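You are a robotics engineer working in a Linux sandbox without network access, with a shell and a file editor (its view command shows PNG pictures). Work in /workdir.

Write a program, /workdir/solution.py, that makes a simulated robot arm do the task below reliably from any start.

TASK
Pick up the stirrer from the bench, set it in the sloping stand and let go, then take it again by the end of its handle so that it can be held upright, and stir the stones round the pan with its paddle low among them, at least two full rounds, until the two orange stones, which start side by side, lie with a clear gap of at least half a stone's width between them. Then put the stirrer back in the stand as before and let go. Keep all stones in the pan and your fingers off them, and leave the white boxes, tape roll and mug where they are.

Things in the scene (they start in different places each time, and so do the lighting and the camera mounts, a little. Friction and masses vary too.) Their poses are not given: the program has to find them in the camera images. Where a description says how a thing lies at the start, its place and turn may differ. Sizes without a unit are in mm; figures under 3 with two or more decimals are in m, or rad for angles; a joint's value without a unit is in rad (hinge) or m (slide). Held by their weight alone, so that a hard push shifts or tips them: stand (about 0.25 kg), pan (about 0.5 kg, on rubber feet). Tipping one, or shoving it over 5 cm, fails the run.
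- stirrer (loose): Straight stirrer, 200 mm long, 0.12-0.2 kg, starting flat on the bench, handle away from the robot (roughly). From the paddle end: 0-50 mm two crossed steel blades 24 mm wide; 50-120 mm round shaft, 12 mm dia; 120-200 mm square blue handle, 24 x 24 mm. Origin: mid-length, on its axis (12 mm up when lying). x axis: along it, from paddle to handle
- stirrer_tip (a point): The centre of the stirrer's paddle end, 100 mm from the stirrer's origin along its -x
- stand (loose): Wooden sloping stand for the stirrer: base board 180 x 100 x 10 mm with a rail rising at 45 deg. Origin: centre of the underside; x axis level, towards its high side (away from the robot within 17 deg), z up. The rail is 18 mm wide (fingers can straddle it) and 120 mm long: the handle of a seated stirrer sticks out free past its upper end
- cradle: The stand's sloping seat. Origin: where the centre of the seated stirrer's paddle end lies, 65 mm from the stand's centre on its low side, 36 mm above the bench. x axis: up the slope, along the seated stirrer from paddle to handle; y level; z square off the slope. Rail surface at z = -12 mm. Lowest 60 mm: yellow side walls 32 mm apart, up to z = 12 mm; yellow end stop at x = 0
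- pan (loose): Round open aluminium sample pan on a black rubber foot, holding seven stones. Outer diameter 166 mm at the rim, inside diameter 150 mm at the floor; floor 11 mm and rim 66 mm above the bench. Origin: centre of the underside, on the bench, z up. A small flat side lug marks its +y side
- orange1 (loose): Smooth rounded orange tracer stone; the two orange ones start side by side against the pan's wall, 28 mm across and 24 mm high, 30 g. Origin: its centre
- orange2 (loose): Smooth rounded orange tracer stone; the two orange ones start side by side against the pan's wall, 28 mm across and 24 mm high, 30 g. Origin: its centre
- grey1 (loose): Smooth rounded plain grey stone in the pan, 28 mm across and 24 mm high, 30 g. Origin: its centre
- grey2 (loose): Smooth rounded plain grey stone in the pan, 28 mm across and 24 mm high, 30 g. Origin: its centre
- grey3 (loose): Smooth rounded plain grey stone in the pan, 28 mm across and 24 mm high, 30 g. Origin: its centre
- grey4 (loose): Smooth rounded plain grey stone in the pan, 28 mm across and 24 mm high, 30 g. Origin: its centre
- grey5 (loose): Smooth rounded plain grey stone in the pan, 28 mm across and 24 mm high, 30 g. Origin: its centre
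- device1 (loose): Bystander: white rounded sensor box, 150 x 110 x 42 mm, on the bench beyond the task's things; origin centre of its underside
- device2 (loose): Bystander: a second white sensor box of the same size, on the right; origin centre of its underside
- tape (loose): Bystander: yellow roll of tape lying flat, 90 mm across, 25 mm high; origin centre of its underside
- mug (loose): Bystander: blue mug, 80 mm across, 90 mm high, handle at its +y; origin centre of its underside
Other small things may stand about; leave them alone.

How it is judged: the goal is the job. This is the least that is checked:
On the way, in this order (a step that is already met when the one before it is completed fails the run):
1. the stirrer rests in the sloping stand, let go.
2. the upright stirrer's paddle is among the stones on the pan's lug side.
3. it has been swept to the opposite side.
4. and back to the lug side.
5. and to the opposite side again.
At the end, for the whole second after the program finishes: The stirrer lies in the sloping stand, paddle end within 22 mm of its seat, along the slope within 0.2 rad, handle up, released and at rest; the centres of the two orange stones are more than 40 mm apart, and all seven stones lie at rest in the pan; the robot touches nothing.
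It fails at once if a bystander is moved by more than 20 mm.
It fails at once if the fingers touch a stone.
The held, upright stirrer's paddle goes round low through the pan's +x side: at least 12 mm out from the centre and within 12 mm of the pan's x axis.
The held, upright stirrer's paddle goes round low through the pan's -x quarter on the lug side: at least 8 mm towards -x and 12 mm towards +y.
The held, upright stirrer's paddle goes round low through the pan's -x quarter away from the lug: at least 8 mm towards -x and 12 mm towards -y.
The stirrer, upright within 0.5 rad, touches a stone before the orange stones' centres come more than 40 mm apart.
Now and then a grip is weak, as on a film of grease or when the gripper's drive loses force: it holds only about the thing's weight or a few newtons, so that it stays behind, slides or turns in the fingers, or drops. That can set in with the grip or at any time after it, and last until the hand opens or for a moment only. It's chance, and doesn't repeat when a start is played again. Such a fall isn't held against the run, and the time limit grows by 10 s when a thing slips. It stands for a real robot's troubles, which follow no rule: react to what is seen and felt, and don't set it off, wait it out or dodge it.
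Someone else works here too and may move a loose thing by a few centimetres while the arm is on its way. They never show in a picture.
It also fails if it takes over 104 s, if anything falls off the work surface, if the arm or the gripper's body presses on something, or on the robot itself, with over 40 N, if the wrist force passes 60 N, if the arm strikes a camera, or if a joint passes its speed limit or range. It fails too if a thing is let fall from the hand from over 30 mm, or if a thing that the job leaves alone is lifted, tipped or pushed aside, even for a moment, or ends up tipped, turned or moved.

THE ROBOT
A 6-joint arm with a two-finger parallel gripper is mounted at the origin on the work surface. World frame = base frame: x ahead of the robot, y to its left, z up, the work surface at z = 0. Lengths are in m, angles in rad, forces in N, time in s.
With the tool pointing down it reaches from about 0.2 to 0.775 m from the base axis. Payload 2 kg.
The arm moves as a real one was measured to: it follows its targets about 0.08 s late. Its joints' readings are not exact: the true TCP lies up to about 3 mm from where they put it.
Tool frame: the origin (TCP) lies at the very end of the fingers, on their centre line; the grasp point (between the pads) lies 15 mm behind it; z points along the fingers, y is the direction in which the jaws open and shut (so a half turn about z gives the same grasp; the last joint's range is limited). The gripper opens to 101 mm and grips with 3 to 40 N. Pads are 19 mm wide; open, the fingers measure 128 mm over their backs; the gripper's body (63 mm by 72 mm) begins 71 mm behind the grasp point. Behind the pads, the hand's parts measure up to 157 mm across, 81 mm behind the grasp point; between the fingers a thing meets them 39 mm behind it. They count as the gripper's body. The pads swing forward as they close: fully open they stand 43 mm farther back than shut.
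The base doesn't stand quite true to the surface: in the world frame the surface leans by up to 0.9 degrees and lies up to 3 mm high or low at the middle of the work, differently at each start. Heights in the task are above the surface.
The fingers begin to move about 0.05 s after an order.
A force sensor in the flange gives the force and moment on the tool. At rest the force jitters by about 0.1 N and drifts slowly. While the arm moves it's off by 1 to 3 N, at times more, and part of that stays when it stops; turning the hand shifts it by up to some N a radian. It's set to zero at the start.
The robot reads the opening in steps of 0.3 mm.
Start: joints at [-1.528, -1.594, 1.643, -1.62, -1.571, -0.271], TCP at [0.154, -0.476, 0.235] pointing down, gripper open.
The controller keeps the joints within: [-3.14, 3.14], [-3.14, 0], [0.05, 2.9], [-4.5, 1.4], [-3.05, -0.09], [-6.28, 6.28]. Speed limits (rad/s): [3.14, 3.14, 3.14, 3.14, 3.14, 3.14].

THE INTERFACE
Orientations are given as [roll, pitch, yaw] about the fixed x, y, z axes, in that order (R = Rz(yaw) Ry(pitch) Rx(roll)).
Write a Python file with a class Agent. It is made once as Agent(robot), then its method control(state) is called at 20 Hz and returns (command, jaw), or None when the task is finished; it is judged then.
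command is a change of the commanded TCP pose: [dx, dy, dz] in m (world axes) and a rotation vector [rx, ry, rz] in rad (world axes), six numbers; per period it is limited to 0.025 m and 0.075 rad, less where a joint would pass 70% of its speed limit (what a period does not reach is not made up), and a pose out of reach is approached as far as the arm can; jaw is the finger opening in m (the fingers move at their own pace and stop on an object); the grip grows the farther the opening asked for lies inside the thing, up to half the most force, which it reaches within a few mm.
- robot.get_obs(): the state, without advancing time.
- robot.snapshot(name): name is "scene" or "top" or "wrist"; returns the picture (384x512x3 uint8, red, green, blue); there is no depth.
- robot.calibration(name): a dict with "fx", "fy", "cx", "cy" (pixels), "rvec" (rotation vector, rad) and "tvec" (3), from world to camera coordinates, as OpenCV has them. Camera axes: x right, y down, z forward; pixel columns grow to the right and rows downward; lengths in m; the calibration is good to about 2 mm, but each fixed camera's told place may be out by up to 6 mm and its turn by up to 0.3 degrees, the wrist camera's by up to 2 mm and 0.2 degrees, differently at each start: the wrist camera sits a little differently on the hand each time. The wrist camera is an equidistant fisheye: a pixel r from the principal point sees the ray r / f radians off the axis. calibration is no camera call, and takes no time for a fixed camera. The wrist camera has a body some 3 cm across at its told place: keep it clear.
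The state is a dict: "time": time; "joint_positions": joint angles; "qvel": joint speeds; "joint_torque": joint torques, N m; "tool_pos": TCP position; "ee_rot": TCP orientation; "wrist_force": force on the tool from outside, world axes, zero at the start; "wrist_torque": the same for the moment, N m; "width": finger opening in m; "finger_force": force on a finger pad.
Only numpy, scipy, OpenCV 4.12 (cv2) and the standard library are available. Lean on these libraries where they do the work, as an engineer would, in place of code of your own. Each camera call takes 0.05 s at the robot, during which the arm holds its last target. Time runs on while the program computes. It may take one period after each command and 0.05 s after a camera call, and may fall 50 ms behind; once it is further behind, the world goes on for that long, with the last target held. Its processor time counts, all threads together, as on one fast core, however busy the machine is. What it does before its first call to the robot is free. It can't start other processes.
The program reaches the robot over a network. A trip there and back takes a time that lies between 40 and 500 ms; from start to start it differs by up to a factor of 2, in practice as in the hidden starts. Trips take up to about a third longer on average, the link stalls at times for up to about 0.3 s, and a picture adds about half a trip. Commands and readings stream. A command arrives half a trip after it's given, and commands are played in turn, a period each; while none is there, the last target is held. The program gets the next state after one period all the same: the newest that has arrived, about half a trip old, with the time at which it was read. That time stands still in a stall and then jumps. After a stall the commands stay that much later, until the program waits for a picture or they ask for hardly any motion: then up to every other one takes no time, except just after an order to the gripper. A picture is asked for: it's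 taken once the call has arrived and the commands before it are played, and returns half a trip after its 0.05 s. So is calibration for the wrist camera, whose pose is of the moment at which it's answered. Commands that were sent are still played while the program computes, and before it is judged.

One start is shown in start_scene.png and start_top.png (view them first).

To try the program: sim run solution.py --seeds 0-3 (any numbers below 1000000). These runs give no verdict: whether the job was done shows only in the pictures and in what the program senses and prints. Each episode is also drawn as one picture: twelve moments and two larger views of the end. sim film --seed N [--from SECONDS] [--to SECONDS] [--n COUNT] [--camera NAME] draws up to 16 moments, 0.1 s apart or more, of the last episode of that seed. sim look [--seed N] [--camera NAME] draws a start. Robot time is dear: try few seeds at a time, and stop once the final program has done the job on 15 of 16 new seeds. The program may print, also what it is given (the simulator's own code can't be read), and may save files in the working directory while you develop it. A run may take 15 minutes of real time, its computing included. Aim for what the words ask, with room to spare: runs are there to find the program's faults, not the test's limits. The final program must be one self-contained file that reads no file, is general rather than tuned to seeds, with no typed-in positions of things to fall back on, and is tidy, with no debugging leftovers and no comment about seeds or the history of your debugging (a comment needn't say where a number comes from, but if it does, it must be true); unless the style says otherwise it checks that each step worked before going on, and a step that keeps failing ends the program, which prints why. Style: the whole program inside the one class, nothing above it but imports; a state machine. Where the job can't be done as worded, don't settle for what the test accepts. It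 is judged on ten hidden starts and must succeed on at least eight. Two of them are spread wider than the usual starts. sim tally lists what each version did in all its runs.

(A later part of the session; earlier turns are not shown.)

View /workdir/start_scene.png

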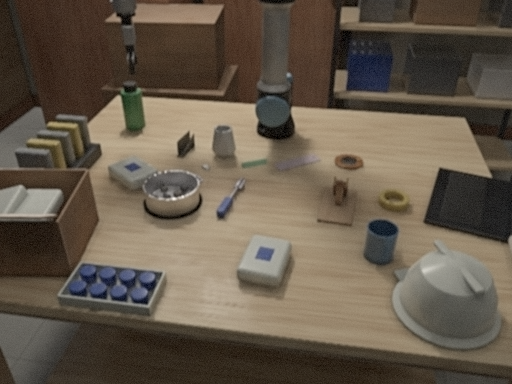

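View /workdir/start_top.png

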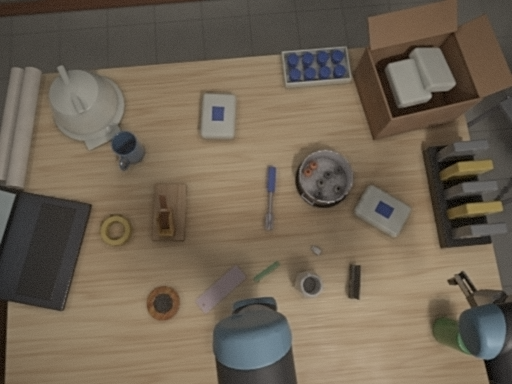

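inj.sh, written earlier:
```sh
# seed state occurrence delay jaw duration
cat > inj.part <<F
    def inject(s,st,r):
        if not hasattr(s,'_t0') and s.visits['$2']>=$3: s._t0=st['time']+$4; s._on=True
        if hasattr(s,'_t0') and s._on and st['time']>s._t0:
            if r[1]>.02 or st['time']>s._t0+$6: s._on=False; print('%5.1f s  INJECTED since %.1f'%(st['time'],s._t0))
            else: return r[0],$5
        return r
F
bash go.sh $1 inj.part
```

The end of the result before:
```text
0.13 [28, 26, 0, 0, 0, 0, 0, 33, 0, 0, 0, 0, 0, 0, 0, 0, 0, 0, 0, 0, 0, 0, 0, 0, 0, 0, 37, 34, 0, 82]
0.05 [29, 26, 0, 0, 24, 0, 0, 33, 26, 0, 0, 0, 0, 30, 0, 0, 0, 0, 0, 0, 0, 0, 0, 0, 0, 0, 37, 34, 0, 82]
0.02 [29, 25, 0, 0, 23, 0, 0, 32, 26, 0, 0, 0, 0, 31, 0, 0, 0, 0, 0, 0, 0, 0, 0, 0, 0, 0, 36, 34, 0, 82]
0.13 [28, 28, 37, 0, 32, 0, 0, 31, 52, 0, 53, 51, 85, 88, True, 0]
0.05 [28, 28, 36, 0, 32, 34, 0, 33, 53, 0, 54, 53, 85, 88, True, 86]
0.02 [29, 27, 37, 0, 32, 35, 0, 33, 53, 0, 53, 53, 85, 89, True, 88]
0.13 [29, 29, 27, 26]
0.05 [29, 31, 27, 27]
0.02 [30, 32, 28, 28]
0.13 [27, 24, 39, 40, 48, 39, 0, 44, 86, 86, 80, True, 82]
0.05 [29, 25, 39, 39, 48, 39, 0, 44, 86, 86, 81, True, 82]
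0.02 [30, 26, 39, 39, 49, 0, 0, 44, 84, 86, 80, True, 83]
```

```bash
cd /workdir; bash inj.sh 15 stir 3 0.9 0.05 0.8; grep -A10 ' look_around' o.txt|head -24; bash inj.sh 14 enter_pan 1 4.6 0.05 0.8; grep -A12 ' look_around' o.txt | head -30; bash inj.sh 13 enter_pan 1 0.0 0.0239 30;  grep -A8 ' regrip' o.txt
```

```text
seed 15: stopped at 114.01 s: out of time (114.01 s, 9.25 s of it while the program computed)
  {'wrist_N': 11.21, 'joint_speed': 0.65}
  printed:
    data/run_1807978055.pkl | 0.0 survey | 0.0 inspect | 5.3 take | 9.6 seat | 16.0 inspect | 18.6 the stirrer lies in the stand | 18.6 take | 22.3 enter_pan | 25.2 o29 | 29.4 o32 | 30.8 o30 | 32.5 o34 | 33.4 slip: the grip has lost force | 33.4 regrip | 33.8 slip: the stirrer has left the fingers | 33.8 look_around | 33.6 INJECTED since 33.1 | 35.3 inspect | 41.4 inspect | 47.0 take | 51.1 seat | 54.4 slip: turned by 0.45 rad, slid by 10 mm | 54.4 regrip | 61.2 stopped by a contact | 62.9 enter_pan | 65.1 o35 | 69.3 o28 | 70.5 o30 | 72.2 o31 | 74.0 slip: turned by 0.80 rad, slid by 11 mm | 74.0 regrip | 74.8 seat | 77.5 slip: turned by 0.77 rad, slid by 11 mm | 77.5 regrip | 86.2 enter_pan | 88.4 slip: turned by 0.31 rad, slid by 6 mm | 88.4 regrip | 95.0 the fingers missed the handle | 95.0 slip: the stirrer has left the fingers | 95.0 look_around | 96.7 inspect | 103.2 take | 107.9 seat
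seed 15 drawn, picture: /workdir/pics/film_20_15.png
1 run
     33.8 s  look_around
     33.6 s  INJECTED since 33.1
     35.3 s  inspect
             stirrer [410.3, 272.2, 16.3] yaw -122.2 rise 90.9 [0.5, 0.49, 0.66]
              in cradle [-158.7, 400.4, 133.3] yaw -112.3 rise 106.5 roll -0.03
     41.4 s  inspect
             stirrer [374.1, 223.7, 25.4] yaw 49.2 rise 65.7 [0.36, 0.32, 0.32]
              in cradle [-167.0, 343.7, 154.5] yaw 56.6 rise 42.8 roll 0.02
             pan [446.6, 246.2, -1.1] yaw 0.0 rise 0.0 [0.9, 0.9]
             stand None
     47.0 s  take
--
     95.0 s  look_around
     96.7 s  inspect
             stirrer [477.5, 58.2, 4.4] yaw 216.5 rise 6.1 [0.62, 0.76, 0.86]
              in cradle [-78.5, 214.3, 36.4] yaw -122.1 rise 31.6 roll 0.49
             pan None
             stand [554.0, -184.5, -2.7] yaw -15.9 rise 0.0 [0.89, 0.9]
    103.2 s  take
             held [131.5, -0.0, 0.3] yaw 0.1 rise 182.7 [0.7, 0.58] [132.0, 0.3, 6.2] 17.2
    107.9 s  seat
seed 15 drawn, picture: /workdir/pics/film_20_15.png
1 run
seed 14: stopped at 36.19 s: the arm or the gripper's body pressed on something with over 40 N (gripper body/arm wrist3 on carton_c1) (36.19 s, 1.91 s of it while the program computed)
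  {'wrist_N': 41.71, 'joint_speed': 0.64}
  printed:
    data/run_1997285463.pkl | 0.0 survey | 0.0 inspect | 5.3 take | 9.7 seat | 16.3 inspect | 19.0 the stirrer lies in the stand | 19.0 take | 23.0 enter_pan | 26.8 o29 | 27.6 slip: the grip has lost force | 27.6 regrip | 28.2 slip: the stirrer has left the fingers | 28.2 look_around | 27.9 INJECTED since 27.4 | 30.9 inspect | 34.6 take
seed 14 drawn, picture: /workdir/pics/film_21_14.png
1 run
     28.2 s  look_around
     27.9 s  INJECTED since 27.4
     30.9 s  inspect
             stirrer [600.1, -242.0, 15.6] yaw -66.6 rise -0.2 [0.92, 0.78, 0.75]
              in cradle [20.2, -562.3, -47.6] yaw -74.9 rise -10.8 roll -0.00
             pan [492.1, -353.5, 1.6] yaw -0.0 rise 0.0 [1.0, 1.0]
             stand None
     34.6 s  take
seed 14 drawn, picture: /workdir/pics/film_21_14.png
1 run
seed 13: ran (76.13 s, 3.93 s of it while the program computed)
  {'wrist_N': 4.64, 'joint_speed': 0.61}; upsets: ['stirrer was moved 32 mm at 3.1 s']
  printed:
    data/run_2039003341.pkl | 0.0 survey | 0.0 inspect | 5.3 make_room | 10.8 inspect | 13.1 take | 17.2 seat | 23.8 inspect | 26.5 the stirrer lies in the stand | 26.5 take | 30.2 enter_pan | 30.6 slip: the grip has lost force | 30.6 regrip | 36.0 stopped by a contact | 36.1 INJECTED since 30.0 | 38.0 enter_pan | 40.4 o29 | 44.8 o29 | 48.6 o25 | 53.7 o33 | 57.1 o29 | 58.8 o34 | 60.0 part | 60.4 o37 | 63.6 o78 | 63.6 leave_pan | 66.7 o84 | 66.7 3.0 rounds stirred | 66.7 seat | 72.2 inspect | 74.5 the stirrer lies in the stand | 74.5 finish | 74.6 o82 | 74.6 done
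seed 13 drawn, picture: /workdir/pics/film_22_13.png
1 run
     30.6 s  regrip
             held [31.9, 0.9, 163.3] yaw 0.0 rise 258.5 [0.62, 0.89, 0.9] [178.2, -0.9, 3.8] 1.6
             held [31.9, 0.4, 161.1] yaw 0.0 rise 259.9 [0.42, 0.61] [176.0, -0.4, -1.2] 1.5
             held [28.0, 0.7, 161.5] yaw 0.0 rise 261.2 [0.49, 0.55] [175.7, -0.6, -1.2] 1.5
             held [26.3, 0.7, 161.6] yaw 0.0 rise 261.8 [0.59, 0.6] [175.6, -0.6, -1.2] 1.5
     36.0 s  stopped by a contact
     36.1 s  INJECTED since 30.0
     38.0 s  enter_pan
             held [89.7, 0.6, 141.7] yaw -0.0 rise 240.2 [0.84, 0.92] [177.9, -0.7, -1.6] 21.1
```

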